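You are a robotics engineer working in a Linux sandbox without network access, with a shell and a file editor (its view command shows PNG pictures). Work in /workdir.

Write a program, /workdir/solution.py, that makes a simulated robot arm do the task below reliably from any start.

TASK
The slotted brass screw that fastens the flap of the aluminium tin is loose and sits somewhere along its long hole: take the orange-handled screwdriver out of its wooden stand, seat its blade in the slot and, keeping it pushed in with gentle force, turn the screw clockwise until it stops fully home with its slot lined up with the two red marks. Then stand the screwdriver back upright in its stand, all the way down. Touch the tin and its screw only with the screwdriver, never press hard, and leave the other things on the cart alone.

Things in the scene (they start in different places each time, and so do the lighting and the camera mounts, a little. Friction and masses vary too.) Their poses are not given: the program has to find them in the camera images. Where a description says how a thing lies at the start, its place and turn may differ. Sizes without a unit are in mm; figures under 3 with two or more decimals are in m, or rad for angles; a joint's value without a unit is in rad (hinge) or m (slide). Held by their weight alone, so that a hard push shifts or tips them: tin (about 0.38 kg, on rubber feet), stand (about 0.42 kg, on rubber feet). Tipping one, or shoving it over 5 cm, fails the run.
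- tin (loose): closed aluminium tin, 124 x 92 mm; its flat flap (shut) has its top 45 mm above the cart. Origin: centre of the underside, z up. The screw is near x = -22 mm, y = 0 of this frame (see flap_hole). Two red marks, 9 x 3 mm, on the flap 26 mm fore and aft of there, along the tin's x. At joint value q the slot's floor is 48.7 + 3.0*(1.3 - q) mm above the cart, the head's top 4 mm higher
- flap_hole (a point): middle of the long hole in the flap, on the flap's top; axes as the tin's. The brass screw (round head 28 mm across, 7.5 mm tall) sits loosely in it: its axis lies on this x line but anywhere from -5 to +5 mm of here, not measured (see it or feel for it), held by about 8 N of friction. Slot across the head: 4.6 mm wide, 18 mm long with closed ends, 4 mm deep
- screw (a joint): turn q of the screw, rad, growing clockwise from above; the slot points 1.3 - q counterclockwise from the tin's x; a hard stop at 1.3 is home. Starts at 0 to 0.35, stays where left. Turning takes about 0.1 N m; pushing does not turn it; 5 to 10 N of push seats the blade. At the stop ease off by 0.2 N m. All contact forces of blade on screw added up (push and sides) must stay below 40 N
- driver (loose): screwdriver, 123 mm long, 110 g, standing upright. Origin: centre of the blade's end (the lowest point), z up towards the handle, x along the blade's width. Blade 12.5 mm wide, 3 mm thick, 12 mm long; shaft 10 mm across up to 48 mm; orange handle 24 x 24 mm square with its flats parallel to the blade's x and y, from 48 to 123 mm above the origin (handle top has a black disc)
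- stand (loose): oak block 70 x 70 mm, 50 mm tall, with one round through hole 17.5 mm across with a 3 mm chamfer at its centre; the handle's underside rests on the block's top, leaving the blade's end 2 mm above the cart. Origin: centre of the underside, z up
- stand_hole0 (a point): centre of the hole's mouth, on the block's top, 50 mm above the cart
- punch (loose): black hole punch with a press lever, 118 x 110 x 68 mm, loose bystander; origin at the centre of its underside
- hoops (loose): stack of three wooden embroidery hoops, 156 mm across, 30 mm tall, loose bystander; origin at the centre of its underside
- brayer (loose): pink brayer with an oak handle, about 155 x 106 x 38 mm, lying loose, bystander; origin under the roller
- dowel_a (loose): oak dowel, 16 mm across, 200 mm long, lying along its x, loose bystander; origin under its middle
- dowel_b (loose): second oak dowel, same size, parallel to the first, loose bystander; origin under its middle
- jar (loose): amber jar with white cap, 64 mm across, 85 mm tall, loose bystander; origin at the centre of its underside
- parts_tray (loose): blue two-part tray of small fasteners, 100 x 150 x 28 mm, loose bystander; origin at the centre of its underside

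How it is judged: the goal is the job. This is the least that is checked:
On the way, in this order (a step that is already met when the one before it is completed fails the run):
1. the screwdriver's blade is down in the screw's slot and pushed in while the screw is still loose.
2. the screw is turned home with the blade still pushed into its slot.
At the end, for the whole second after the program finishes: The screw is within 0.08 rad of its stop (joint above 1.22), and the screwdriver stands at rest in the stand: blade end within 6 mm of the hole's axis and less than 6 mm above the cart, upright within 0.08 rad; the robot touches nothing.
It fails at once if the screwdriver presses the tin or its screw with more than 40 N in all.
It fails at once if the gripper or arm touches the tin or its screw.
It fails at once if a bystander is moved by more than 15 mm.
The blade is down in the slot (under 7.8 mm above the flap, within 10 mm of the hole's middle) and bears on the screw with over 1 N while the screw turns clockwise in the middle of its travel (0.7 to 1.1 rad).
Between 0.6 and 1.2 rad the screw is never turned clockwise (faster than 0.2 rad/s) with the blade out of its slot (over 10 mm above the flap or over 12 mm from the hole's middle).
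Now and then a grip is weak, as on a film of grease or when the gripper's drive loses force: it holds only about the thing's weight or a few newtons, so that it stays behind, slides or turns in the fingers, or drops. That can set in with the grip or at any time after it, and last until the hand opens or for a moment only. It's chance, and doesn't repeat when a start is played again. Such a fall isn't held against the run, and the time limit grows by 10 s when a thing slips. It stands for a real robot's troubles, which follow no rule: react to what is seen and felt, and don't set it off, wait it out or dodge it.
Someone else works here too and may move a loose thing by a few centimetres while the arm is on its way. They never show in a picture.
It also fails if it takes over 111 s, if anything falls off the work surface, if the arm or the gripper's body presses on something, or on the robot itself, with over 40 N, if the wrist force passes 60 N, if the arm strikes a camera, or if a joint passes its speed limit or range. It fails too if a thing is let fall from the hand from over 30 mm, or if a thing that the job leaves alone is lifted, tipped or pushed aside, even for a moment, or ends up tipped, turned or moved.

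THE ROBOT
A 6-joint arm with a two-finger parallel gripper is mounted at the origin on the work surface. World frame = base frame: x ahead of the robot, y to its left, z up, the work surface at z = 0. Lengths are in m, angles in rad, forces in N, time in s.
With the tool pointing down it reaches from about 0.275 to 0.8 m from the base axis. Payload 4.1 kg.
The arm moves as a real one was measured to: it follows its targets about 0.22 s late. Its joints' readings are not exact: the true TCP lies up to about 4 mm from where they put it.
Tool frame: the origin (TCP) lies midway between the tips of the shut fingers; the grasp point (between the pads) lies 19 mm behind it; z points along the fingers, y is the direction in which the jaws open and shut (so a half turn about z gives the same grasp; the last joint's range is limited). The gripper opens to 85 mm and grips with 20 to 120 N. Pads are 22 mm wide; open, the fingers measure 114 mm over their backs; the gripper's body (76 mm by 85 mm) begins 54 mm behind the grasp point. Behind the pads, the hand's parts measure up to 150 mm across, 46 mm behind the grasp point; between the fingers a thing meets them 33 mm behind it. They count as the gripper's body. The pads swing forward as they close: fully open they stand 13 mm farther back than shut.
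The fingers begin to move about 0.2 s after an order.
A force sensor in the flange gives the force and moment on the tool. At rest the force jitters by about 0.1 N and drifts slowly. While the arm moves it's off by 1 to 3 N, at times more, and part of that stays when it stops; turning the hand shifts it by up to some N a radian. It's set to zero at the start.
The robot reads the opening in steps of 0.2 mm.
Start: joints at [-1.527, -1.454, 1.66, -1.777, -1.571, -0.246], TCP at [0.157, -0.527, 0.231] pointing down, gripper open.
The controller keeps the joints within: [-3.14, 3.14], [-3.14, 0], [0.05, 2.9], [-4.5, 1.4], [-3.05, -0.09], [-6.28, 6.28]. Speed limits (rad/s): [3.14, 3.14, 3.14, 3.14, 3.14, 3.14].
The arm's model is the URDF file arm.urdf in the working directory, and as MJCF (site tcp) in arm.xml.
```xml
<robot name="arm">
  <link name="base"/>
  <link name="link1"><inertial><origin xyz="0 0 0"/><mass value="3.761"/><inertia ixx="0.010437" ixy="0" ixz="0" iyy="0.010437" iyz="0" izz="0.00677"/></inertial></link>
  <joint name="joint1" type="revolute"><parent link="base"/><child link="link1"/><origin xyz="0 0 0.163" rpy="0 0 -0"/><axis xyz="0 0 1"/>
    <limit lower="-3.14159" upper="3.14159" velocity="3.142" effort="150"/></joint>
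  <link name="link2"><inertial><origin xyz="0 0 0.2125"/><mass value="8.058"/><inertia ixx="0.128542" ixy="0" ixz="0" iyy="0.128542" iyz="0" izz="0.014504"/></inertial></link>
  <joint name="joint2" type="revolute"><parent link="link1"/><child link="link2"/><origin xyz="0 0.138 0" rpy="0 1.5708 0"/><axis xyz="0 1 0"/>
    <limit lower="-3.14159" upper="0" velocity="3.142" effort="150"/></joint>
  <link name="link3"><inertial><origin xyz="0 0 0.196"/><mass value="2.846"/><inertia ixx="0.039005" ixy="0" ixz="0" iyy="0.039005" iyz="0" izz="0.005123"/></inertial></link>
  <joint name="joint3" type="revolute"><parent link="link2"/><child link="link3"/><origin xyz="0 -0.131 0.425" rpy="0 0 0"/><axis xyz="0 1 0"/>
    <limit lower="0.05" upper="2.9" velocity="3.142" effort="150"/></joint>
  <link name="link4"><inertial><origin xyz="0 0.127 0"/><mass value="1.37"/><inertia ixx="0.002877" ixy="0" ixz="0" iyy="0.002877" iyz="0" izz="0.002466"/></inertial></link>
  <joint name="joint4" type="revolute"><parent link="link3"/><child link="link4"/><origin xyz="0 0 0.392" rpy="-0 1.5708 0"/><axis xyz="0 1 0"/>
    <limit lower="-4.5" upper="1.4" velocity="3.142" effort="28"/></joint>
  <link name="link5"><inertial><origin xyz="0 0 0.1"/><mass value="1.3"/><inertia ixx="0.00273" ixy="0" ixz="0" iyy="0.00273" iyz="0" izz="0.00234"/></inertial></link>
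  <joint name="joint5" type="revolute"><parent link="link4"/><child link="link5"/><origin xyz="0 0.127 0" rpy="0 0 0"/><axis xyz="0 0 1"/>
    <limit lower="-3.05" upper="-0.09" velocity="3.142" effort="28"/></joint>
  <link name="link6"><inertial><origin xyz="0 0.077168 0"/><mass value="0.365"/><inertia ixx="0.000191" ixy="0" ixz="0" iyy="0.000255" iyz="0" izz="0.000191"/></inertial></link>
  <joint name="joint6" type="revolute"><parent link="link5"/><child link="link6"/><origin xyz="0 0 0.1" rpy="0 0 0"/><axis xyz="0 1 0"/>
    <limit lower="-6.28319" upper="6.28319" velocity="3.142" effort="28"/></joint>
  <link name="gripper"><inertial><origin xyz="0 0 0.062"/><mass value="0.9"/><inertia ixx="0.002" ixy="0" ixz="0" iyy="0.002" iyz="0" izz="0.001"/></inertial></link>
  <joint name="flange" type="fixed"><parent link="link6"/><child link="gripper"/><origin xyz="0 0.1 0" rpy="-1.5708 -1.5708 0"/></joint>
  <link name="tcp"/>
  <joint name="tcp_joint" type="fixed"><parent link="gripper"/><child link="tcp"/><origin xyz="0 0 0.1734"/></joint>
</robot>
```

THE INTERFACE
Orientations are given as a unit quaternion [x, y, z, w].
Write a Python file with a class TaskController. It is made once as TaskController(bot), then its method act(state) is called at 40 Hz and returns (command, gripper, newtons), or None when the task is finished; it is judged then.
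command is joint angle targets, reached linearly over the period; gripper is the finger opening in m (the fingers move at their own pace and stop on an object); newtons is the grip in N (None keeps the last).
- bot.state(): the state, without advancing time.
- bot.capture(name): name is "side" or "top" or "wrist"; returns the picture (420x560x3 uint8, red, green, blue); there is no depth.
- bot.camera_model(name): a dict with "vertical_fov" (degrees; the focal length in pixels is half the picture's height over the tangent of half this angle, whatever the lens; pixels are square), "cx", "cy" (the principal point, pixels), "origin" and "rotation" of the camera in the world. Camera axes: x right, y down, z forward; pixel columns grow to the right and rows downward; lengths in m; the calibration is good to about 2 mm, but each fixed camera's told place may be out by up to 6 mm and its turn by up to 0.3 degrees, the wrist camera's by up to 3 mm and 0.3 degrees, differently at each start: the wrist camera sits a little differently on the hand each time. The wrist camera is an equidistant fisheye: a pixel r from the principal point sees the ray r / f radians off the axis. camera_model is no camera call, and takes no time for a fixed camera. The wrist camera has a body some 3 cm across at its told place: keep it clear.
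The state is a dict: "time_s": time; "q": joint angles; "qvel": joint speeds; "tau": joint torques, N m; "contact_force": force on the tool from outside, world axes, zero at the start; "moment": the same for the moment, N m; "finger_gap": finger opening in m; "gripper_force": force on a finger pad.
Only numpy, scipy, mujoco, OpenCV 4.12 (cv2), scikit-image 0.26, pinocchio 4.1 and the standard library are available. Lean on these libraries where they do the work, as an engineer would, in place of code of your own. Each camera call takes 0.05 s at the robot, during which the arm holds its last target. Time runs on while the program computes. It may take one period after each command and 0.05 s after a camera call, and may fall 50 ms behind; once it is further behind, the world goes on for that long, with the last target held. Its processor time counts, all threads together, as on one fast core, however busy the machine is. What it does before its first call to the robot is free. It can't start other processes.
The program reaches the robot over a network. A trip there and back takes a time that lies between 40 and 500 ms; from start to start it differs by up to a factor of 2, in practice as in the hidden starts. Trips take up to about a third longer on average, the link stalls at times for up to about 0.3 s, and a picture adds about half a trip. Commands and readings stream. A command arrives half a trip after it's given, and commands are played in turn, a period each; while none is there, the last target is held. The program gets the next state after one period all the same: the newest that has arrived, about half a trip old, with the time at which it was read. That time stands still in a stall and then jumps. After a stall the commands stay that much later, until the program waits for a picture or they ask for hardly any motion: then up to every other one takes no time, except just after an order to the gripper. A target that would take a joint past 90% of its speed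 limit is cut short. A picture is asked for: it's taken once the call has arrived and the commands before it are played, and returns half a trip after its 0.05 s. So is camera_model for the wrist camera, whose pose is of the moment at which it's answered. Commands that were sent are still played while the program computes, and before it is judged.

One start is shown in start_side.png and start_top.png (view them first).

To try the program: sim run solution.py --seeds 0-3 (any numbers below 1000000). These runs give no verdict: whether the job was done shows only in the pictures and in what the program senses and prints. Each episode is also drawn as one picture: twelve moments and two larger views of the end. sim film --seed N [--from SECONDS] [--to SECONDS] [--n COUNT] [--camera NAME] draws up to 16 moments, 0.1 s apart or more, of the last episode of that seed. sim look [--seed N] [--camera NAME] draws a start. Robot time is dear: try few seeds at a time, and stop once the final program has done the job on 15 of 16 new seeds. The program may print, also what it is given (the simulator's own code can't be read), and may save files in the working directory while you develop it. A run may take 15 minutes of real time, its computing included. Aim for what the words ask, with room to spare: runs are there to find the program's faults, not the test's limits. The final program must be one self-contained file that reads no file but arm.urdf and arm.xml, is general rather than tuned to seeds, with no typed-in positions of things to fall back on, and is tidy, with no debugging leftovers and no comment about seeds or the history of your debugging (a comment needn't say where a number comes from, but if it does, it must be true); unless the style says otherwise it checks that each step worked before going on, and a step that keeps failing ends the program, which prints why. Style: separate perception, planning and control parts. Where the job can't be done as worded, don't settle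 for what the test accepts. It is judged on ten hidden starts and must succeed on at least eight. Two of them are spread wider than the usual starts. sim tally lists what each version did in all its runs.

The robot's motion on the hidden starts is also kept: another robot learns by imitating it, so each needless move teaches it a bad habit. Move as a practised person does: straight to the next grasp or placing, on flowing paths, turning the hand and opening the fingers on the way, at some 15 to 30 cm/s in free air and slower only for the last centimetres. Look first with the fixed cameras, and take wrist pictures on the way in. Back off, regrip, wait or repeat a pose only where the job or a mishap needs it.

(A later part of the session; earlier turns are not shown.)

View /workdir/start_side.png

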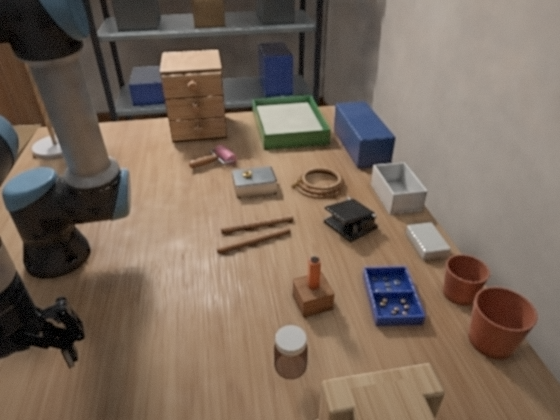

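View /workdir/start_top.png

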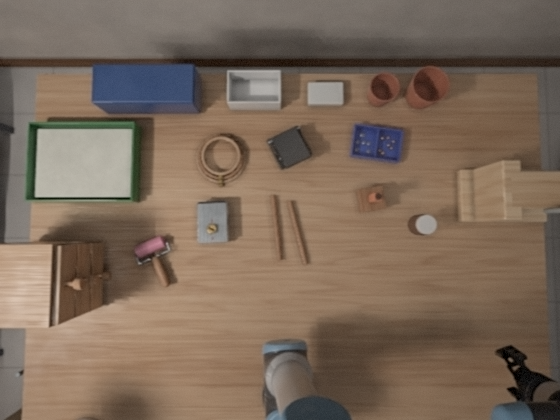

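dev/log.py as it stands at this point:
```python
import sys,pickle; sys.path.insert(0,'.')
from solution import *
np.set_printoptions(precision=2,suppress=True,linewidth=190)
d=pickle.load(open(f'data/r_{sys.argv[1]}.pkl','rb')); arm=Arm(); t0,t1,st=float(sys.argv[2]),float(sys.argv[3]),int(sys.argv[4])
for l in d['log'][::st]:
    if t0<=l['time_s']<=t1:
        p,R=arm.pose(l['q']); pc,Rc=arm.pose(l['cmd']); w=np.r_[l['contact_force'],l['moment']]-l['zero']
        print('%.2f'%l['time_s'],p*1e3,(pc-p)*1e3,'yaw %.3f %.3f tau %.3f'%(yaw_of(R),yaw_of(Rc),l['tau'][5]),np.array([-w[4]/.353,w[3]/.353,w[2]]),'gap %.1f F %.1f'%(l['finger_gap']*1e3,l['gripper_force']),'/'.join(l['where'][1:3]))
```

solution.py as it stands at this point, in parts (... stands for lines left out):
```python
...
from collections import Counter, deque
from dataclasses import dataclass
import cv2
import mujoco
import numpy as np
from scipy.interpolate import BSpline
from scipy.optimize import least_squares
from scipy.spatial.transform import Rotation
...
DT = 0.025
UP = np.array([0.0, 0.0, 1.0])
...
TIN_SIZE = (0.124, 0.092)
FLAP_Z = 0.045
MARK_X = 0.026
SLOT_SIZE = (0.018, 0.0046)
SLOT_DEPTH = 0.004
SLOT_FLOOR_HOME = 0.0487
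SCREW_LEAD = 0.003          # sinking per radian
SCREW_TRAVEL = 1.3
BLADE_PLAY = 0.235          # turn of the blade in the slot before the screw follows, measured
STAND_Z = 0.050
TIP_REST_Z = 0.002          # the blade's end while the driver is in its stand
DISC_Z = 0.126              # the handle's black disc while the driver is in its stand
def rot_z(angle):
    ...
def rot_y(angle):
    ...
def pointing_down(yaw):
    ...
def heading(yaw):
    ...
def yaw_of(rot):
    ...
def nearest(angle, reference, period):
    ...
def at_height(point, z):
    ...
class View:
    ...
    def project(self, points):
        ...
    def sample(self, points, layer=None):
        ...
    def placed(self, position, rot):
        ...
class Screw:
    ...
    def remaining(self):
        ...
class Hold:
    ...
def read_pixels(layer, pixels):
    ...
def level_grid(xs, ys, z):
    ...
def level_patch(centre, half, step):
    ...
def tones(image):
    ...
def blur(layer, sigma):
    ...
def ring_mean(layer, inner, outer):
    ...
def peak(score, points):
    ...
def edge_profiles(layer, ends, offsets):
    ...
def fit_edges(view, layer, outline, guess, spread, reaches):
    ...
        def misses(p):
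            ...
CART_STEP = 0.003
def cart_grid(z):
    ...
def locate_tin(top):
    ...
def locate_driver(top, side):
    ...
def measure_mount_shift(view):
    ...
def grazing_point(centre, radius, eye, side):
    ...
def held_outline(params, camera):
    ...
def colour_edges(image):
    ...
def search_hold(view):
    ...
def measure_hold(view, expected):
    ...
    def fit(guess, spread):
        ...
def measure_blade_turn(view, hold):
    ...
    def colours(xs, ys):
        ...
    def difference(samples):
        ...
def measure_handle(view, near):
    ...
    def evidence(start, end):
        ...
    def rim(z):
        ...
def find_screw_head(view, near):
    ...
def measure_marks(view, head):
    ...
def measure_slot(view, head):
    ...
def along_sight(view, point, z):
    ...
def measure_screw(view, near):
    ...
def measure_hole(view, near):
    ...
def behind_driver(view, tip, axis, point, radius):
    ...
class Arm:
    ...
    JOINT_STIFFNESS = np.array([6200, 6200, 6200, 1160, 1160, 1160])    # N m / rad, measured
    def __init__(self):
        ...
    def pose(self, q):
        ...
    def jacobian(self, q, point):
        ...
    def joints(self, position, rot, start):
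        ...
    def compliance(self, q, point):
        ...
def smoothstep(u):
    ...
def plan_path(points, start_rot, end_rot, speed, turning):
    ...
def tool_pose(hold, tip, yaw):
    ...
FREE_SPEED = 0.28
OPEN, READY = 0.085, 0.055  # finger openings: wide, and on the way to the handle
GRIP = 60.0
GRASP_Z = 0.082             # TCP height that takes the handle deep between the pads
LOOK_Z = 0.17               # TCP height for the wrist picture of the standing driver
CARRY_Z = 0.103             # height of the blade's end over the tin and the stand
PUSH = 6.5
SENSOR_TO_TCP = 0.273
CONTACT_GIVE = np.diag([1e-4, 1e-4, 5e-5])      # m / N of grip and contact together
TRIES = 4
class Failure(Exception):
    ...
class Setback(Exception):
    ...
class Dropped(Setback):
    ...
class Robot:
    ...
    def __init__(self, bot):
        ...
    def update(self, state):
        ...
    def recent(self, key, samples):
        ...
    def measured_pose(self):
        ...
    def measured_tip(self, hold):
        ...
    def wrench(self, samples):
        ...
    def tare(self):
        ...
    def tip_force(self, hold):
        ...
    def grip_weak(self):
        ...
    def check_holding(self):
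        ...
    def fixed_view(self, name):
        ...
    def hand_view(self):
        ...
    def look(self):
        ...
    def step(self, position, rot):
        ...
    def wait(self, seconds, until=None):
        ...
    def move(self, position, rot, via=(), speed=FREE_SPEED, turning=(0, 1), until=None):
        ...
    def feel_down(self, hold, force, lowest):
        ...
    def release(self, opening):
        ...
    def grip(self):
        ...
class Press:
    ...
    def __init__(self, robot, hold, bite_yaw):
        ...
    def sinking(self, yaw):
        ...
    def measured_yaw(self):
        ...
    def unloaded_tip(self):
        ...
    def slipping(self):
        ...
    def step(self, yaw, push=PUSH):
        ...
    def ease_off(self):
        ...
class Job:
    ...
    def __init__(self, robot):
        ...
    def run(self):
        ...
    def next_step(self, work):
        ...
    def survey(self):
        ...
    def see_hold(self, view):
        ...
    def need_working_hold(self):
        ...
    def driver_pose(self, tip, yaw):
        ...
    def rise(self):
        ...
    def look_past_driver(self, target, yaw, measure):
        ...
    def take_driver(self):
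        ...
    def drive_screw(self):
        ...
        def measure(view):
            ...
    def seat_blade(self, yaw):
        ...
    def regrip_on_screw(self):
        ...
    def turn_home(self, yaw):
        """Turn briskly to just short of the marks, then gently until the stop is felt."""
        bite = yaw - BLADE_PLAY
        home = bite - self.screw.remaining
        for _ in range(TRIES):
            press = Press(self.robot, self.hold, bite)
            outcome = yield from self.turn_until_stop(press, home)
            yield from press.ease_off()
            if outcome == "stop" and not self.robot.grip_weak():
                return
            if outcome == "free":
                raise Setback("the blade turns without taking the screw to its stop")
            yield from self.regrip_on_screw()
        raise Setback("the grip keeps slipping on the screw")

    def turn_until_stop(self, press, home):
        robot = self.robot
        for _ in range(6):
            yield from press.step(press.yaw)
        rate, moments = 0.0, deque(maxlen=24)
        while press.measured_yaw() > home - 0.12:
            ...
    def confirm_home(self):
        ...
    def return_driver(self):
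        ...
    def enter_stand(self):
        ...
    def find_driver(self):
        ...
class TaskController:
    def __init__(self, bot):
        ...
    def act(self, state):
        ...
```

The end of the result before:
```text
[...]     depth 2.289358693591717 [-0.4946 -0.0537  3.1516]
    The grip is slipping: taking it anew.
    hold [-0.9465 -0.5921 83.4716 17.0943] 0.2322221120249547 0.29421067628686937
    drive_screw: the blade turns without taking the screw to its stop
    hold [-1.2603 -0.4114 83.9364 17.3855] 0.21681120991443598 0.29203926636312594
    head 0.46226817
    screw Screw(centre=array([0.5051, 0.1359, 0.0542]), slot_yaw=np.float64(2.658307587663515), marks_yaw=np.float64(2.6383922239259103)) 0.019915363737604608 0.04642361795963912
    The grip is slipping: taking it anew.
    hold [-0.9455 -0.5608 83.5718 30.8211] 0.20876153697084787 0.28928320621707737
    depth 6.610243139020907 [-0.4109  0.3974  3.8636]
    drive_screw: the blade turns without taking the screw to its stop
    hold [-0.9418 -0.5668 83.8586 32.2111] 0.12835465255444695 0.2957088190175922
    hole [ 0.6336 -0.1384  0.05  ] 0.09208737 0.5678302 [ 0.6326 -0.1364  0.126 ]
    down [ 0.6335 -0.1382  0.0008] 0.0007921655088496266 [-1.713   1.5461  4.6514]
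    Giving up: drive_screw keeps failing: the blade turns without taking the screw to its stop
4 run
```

```bash
cd /workdir; sed -i "s/'gap %.1f F/'Mz %.3f'%w[5],'gap %.1f F/" dev/log.py; python3 dev/log.py ced5 8.6 10.5 4; python3 dev/log.py ab4e 9.9 11 6; for i in ab4e 9bc2 4bf7; do echo; python3 - $i <<'E'
import sys,pickle; sys.path.insert(0,'.')
from solution import *
d=pickle.load(open(f'data/r_{sys.argv[1]}.pkl','rb')); arm=Arm(); L=d['log']
k=[i for i,l in enumerate(L) if 'turn_until_stop' in l['where']]; k0=k[0]; k1=k0+np.argmax(np.diff(k)>1)
for i in list(range(k0,k1-220,12))+list(range(k1-220,k1+20,8)):
    l=L[i]; w=np.mean([np.r_[m['contact_force'],m['moment']] for m in L[i-2:i+1]],0)-l['zero']
    print('%.2f yaw %.3f tau %.3f Mz %.3f  F %.1f %.1f %.1f'%(l['time_s'],yaw_of(arm.pose(l['q'])[1]),np.mean([m['tau'][5] for m in L[i-2:i+1]]),w[5],-w[4]/.353,w[3]/.353,w[2]))
E
done
```

```text
8.62 [545.21  24.43 183.66] [-0.96 96.84  0.41] yaw 0.710 1.250 tau 0.196 [ 0.05 -0.02  0.32] Mz -0.032 gap 23.4 F 58.7 drive_screw/look_past_driver
8.73 [545.22  53.07 183.77] [-0.96 75.8   0.33] yaw 0.872 1.314 tau 0.246 [ 0.08  0.08 -1.1 ] Mz -0.034 gap 23.4 F 58.7 drive_screw/look_past_driver
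8.82 [545.16  76.02 183.86] [-0.9  54.63  0.24] yaw 0.997 1.342 tau 0.247 [ 0.07  0.22 -1.41] Mz -0.023 gap 23.4 F 58.7 drive_screw/look_past_driver
8.94 [544.93 100.5  183.95] [-0.66 30.17  0.16] yaw 1.133 1.344 tau 0.277 [ 0.04  0.35 -1.39] Mz -0.010 gap 23.4 F 58.7 drive_screw/look_past_driver
9.03 [544.7  113.14 183.98] [-0.43 17.53  0.13] yaw 1.210 1.344 tau 0.344 [ 0.07  0.37 -1.28] Mz -0.005 gap 23.4 F 58.7 drive_screw/look_past_driver
9.12 [544.47 122.57 184.01] [-0.2  8.1  0.1] yaw 1.277 1.344 tau 0.477 [ 0.06  0.28 -0.74] Mz 0.003 gap 23.4 F 58.7 drive_screw/look_past_driver
9.23 [544.32 127.44 184.01] [-0.05  3.24  0.09] yaw 1.315 1.344 tau 0.299 [ 0.03  0.11 -0.17] Mz -0.001 gap 23.4 F 58.7 drive_screw/seat_blade
9.62 [544.22 130.56 184.02] [ 0.51  1.55 -1.39] yaw 1.343 1.334 tau 0.006 [0.03 0.01 0.01] Mz -0.006 gap 23.4 F 58.7 drive_screw/seat_blade
9.72 [544.22 130.63 184.02] [ 2.21  6.77 -7.3 ] yaw 1.343 1.315 tau 0.006 [0.04 0.02 0.02] Mz -0.008 gap 23.4 F 58.7 drive_screw/seat_blade
9.81 [544.23 130.68 184.  ] [  4.73  14.58 -18.39] yaw 1.343 1.293 tau 0.086 [ 0.   -0.02  0.22] Mz 0.001 gap 23.4 F 58.7 drive_screw/seat_blade
9.92 [544.48 131.32 183.38] [  6.35  19.76 -31.09] yaw 1.339 1.273 tau 0.227 [-0.05 -0.13  0.34] Mz 0.010 gap 23.4 F 58.7 drive_screw/seat_blade
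10.02 [545.4  133.9  180.56] [  5.99  18.92 -37.83] yaw 1.328 1.263 tau 0.224 [-0.06 -0.16  1.04] Mz 0.012 gap 23.4 F 58.7 drive_screw/seat_blade
10.12 [547.12 138.92 173.99] [  4.32  14.04 -34.63] yaw 1.312 1.263 tau 0.067 [ 0.03 -0.05  0.96] Mz 0.001 gap 23.4 F 58.7 drive_screw/seat_blade
10.22 [548.97 144.67 164.04] [  2.47   8.3  -24.82] yaw 1.294 1.263 tau -0.133 [0.04 0.11 0.39] Mz -0.001 gap 23.4 F 58.7 drive_screw/seat_blade
10.32 [550.24 148.9  153.67] [  1.2    4.06 -14.46] yaw 1.279 1.263 tau -0.229 [ 0.05  0.1  -0.24] Mz -0.005 gap 23.4 F 58.7 drive_screw/seat_blade
10.42 [550.83 151.17 146.18] [ 0.61  1.79 -6.96] yaw 1.270 1.263 tau -0.144 [ 0.06  0.07 -0.09] Mz -0.001 gap 23.4 F 58.7 drive_screw/seat_blade
10.01 [537.02  17.69 183.05] [  37.83 -129.08    0.01] yaw 0.576 1.035 tau 0.028 [ 0.12 -0.06 -1.9 ] Mz -0.057 gap 23.4 F 58.6 drive_screw/look_past_driver
10.15 [548.44 -20.02 183.1 ] [  38.51 -131.36   -0.03] yaw 0.715 1.153 tau 0.093 [ 0.15 -0.04 -1.67] Mz -0.060 gap 23.4 F 58.7 drive_screw/look_past_driver
10.30 [560.52 -59.98 183.16] [  37.61 -128.34   -0.08] yaw 0.860 1.249 tau 0.149 [ 0.18 -0.05 -1.72] Mz -0.056 gap 23.4 F 58.7 drive_screw/look_past_driver
10.46 [ 573.29 -102.19  183.23] [  31.78 -109.03   -0.14] yaw 1.002 1.316 tau 0.205 [ 0.16 -0.04 -1.52] Mz -0.075 gap 23.4 F 58.7 drive_screw/look_past_driver
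10.61 [ 585.3  -142.01  183.29] [ 21.79 -75.9   -0.2 ] yaw 1.122 1.349 tau 0.295 [ 0.17 -0.1  -1.53] Mz -0.089 gap 23.4 F 58.7 drive_screw/look_past_driver
10.75 [ 595.16 -175.51  183.21] [ 11.96 -42.52  -0.12] yaw 1.214 1.352 tau 0.360 [ 0.22 -0.24 -0.9 ] Mz -0.082 gap 23.4 F 58.7 drive_screw/look_past_driver
10.89 [ 602.03 -199.67  183.07] [  5.09 -18.36   0.02] yaw 1.284 1.352 tau 0.449 [ 0.22 -0.33 -0.95] Mz -0.090 gap 23.4 F 58.7 drive_screw/look_past_driver

15.11 yaw 1.182 tau -0.002 Mz 0.024  F -0.8 0.4 3.5
15.41 yaw 1.182 tau -0.001 Mz 0.018  F -2.9 1.5 10.4
15.69 yaw 1.179 tau 0.089 Mz 0.019  F -0.2 0.2 7.4
16.01 yaw 1.136 tau 0.177 Mz 0.046  F 0.1 0.1 7.1
16.31 yaw 1.030 tau 0.055 Mz 0.056  F -1.7 1.6 8.5
16.61 yaw 0.903 tau 0.092 Mz 0.117  F -1.8 2.0 8.6
16.88 yaw 0.781 tau 0.075 Mz 0.116  F 0.1 0.9 7.3
17.20 yaw 0.638 tau 0.075 Mz 0.128  F 1.0 0.2 6.6
17.49 yaw 0.516 tau 0.128 Mz 0.133  F 1.2 0.0 7.3
17.79 yaw 0.387 tau 0.086 Mz 0.141  F 1.3 -0.1 7.1
18.11 yaw 0.245 tau 0.044 Mz 0.148  F 1.4 -0.3 6.2
18.41 yaw 0.131 tau -0.022 Mz 0.147  F 1.3 -0.4 6.4
18.65 yaw 0.069 tau -0.031 Mz 0.152  F 1.2 -0.4 6.3
18.84 yaw 0.042 tau -0.025 Mz 0.143  F 1.0 -0.4 6.9
19.06 yaw 0.028 tau 0.049 Mz 0.154  F 0.7 -0.3 7.0
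19.26 yaw 0.021 tau 0.071 Mz 0.147  F 0.5 -0.2 7.0
19.46 yaw 0.015 tau 0.075 Mz 0.146  F 0.4 -0.2 6.8
19.66 yaw 0.009 tau 0.077 Mz 0.140  F 0.3 -0.2 7.1
19.86 yaw 0.003 tau 0.076 Mz 0.148  F 0.3 -0.2 7.2
20.06 yaw -0.003 tau 0.076 Mz 0.150  F 0.2 -0.2 7.0
20.26 yaw -0.009 tau 0.076 Mz 0.154  F 0.2 -0.2 6.9
20.45 yaw -0.015 tau 0.080 Mz 0.151  F 0.2 -0.2 7.1
20.66 yaw -0.021 tau 0.083 Mz 0.154  F 0.1 -0.1 7.3
20.82 yaw -0.026 tau 0.091 Mz 0.165  F 0.1 -0.1 7.4
21.06 yaw -0.033 tau 0.096 Mz 0.173  F 0.1 -0.0 7.6
21.26 yaw -0.038 tau 0.103 Mz 0.179  F 0.1 -0.1 7.4
21.43 yaw -0.043 tau 0.109 Mz 0.181  F 0.1 -0.0 7.6
21.66 yaw -0.049 tau 0.111 Mz 0.184  F 0.1 -0.1 7.4
21.86 yaw -0.055 tau 0.117 Mz 0.192  F 0.1 -0.1 7.4
22.05 yaw -0.061 tau 0.118 Mz 0.197  F 0.0 -0.1 7.5
22.26 yaw -0.067 tau 0.129 Mz 0.197  F 0.0 -0.1 7.4
22.45 yaw -0.073 tau 0.135 Mz 0.202  F 0.0 -0.1 7.6
22.65 yaw -0.079 tau 0.140 Mz 0.210  F 0.0 -0.1 7.6
22.84 yaw -0.085 tau 0.143 Mz 0.219  F 0.0 -0.1 7.7
23.05 yaw -0.091 tau 0.147 Mz 0.235  F 0.0 -0.1 7.7
23.26 yaw -0.097 tau 0.155 Mz 0.235  F 0.0 -0.1 7.6
23.46 yaw -0.103 tau 0.159 Mz 0.238  F 0.0 -0.1 7.5
23.66 yaw -0.109 tau 0.173 Mz 0.247  F 0.0 -0.1 7.5
23.85 yaw -0.115 tau 0.175 Mz 0.257  F 0.0 -0.1 7.3
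24.06 yaw -0.121 tau 0.180 Mz 0.261  F 0.0 -0.1 7.5
24.25 yaw -0.127 tau 0.185 Mz 0.267  F 0.0 -0.1 7.4
24.46 yaw -0.133 tau 0.191 Mz 0.271  F 0.0 -0.1 7.6

13.39 yaw 0.882 tau -0.006 Mz -0.017  F -1.8 0.9 3.8
13.69 yaw 0.882 tau -0.005 Mz -0.011  F -3.9 1.0 11.0
13.99 yaw 0.878 tau 0.101 Mz -0.007  F -0.4 -0.2 6.8
14.28 yaw 0.830 tau 0.178 Mz 0.018  F -0.3 0.2 7.2
14.58 yaw 0.722 tau 0.087 Mz 0.033  F -1.3 2.3 8.1
14.88 yaw 0.594 tau 0.073 Mz 0.069  F -1.1 2.6 8.4
15.19 yaw 0.452 tau 0.074 Mz 0.080  F 0.4 1.2 7.1
15.48 yaw 0.320 tau 0.076 Mz 0.088  F 1.1 0.3 6.2
15.78 yaw 0.185 tau 0.079 Mz 0.088  F 1.4 -0.1 6.5
16.10 yaw 0.043 tau 0.080 Mz 0.086  F 1.5 -0.1 6.1
16.38 yaw -0.085 tau 0.079 Mz 0.090  F 1.5 -0.2 6.1
16.69 yaw -0.223 tau 0.077 Mz 0.088  F 1.5 -0.4 6.4
16.98 yaw -0.354 tau 0.046 Mz 0.094  F 1.4 -0.5 6.1
17.29 yaw -0.472 tau -0.021 Mz 0.090  F 1.3 -0.7 6.2
17.51 yaw -0.529 tau -0.028 Mz 0.088  F 1.0 -0.7 6.3
17.72 yaw -0.560 tau -0.031 Mz 0.083  F 0.8 -0.6 6.4
17.89 yaw -0.572 tau 0.041 Mz 0.082  F 0.6 -0.5 6.8
18.12 yaw -0.581 tau 0.069 Mz 0.086  F 0.4 -0.3 6.8
18.32 yaw -0.587 tau 0.072 Mz 0.081  F 0.3 -0.2 6.7
18.52 yaw -0.593 tau 0.076 Mz 0.080  F 0.3 -0.2 6.8
18.73 yaw -0.599 tau 0.076 Mz 0.078  F 0.2 -0.1 6.9
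18.92 yaw -0.605 tau 0.074 Mz 0.073  F 0.2 -0.1 7.1
19.12 yaw -0.611 tau 0.077 Mz 0.084  F 0.2 -0.1 7.0
19.32 yaw -0.617 tau 0.074 Mz 0.087  F 0.2 -0.1 7.0
19.49 yaw -0.622 tau 0.072 Mz 0.084  F 0.2 -0.1 7.0
19.72 yaw -0.629 tau 0.083 Mz 0.085  F 0.2 -0.1 7.0
19.91 yaw -0.635 tau 0.087 Mz 0.096  F 0.1 -0.1 7.2
20.12 yaw -0.641 tau 0.097 Mz 0.100  F 0.1 -0.1 7.3
20.32 yaw -0.647 tau 0.101 Mz 0.108  F 0.1 -0.0 7.2
20.52 yaw -0.653 tau 0.105 Mz 0.109  F 0.1 -0.0 7.1
20.72 yaw -0.659 tau 0.115 Mz 0.116  F 0.1 -0.0 7.2
20.92 yaw -0.665 tau 0.119 Mz 0.120  F 0.1 -0.0 7.4
21.12 yaw -0.671 tau 0.122 Mz 0.134  F 0.1 -0.0 7.6
21.30 yaw -0.676 tau 0.127 Mz 0.136  F 0.1 -0.1 7.7
21.52 yaw -0.683 tau 0.134 Mz 0.138  F 0.1 -0.0 7.5
21.72 yaw -0.688 tau 0.138 Mz 0.147  F 0.2 -0.0 7.2
21.92 yaw -0.694 tau 0.145 Mz 0.153  F 0.1 -0.0 7.3
22.12 yaw -0.700 tau 0.152 Mz 0.155  F 0.1 -0.0 7.4
22.32 yaw -0.706 tau 0.157 Mz 0.165  F 0.1 -0.1 7.3
22.52 yaw -0.712 tau 0.163 Mz 0.172  F 0.1 -0.1 7.3
22.71 yaw -0.718 tau 0.168 Mz 0.179  F 0.1 -0.1 7.4
22.92 yaw -0.724 tau 0.176 Mz 0.179  F 0.1 -0.0 7.4
23.12 yaw -0.730 tau 0.184 Mz 0.188  F 0.1 -0.1 7.4
23.32 yaw -0.736 tau 0.153 Mz 0.193  F 0.1 -0.1 7.2

13.93 yaw 0.738 tau 0.001 Mz 0.010  F -0.9 0.1 4.4
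14.22 yaw 0.738 tau -0.001 Mz 0.021  F -3.7 0.4 13.9
14.53 yaw 0.733 tau 0.107 Mz 0.015  F -0.4 -0.3 7.3
14.82 yaw 0.685 tau 0.170 Mz 0.019  F 0.1 -0.1 6.0
15.13 yaw 0.571 tau 0.055 Mz 0.037  F 0.3 -0.4 6.9
15.42 yaw 0.446 tau 0.075 Mz 0.086  F 0.3 -0.3 7.7
15.72 yaw 0.308 tau 0.076 Mz 0.092  F 0.6 0.2 7.5
16.03 yaw 0.169 tau 0.080 Mz 0.082  F 1.1 0.2 6.8
16.33 yaw 0.034 tau 0.075 Mz 0.092  F 1.3 0.2 6.3
16.63 yaw -0.101 tau 0.080 Mz 0.088  F 1.3 0.1 6.4
16.93 yaw -0.232 tau 0.065 Mz 0.082  F 1.4 -0.0 6.4
17.23 yaw -0.353 tau -0.017 Mz 0.067  F 1.4 -0.2 6.3
17.48 yaw -0.425 tau -0.027 Mz 0.075  F 1.2 -0.2 6.2
17.68 yaw -0.458 tau -0.034 Mz 0.070  F 0.9 -0.3 6.5
17.88 yaw -0.472 tau 0.037 Mz 0.062  F 0.7 -0.3 6.6
18.07 yaw -0.479 tau 0.065 Mz 0.070  F 0.5 -0.2 6.8
18.28 yaw -0.486 tau 0.071 Mz 0.061  F 0.4 -0.2 7.0
18.48 yaw -0.492 tau 0.073 Mz 0.053  F 0.3 -0.1 7.2
18.68 yaw -0.498 tau 0.074 Mz 0.062  F 0.3 -0.1 6.8
18.87 yaw -0.504 tau 0.074 Mz 0.053  F 0.3 -0.1 6.8
19.07 yaw -0.510 tau 0.076 Mz 0.057  F 0.3 -0.1 7.2
19.28 yaw -0.516 tau 0.075 Mz 0.061  F 0.3 -0.1 7.2
19.48 yaw -0.522 tau 0.079 Mz 0.058  F 0.3 -0.1 7.3
19.68 yaw -0.528 tau 0.074 Mz 0.059  F 0.3 -0.1 7.0
19.88 yaw -0.534 tau 0.078 Mz 0.059  F 0.3 -0.1 7.1
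20.07 yaw -0.540 tau 0.089 Mz 0.067  F 0.2 -0.1 7.3
20.28 yaw -0.546 tau 0.095 Mz 0.077  F 0.2 -0.1 7.6
20.48 yaw -0.552 tau 0.100 Mz 0.074  F 0.2 -0.1 7.8
20.68 yaw -0.558 tau 0.103 Mz 0.082  F 0.2 -0.1 7.7
20.88 yaw -0.564 tau 0.106 Mz 0.092  F 0.2 -0.1 7.4
21.07 yaw -0.570 tau 0.114 Mz 0.103  F 0.2 -0.0 7.5
21.27 yaw -0.576 tau 0.121 Mz 0.108  F 0.2 -0.1 7.5
21.48 yaw -0.582 tau 0.122 Mz 0.110  F 0.2 -0.1 7.3
21.68 yaw -0.588 tau 0.132 Mz 0.110  F 0.2 -0.1 7.6
21.88 yaw -0.594 tau 0.137 Mz 0.122  F 0.1 -0.1 7.5
22.08 yaw -0.600 tau 0.145 Mz 0.127  F 0.2 -0.1 7.4
22.27 yaw -0.606 tau 0.147 Mz 0.142  F 0.2 -0.1 7.4
22.48 yaw -0.612 tau 0.153 Mz 0.133  F 0.2 -0.1 7.5
22.68 yaw -0.618 tau 0.161 Mz 0.145  F 0.1 -0.1 7.5
22.88 yaw -0.624 tau 0.165 Mz 0.142  F 0.2 -0.1 7.5
23.07 yaw -0.630 tau 0.169 Mz 0.141  F 0.2 -0.1 7.6
23.28 yaw -0.635 tau 0.025 Mz 0.133  F -0.4 -0.0 7.9
```

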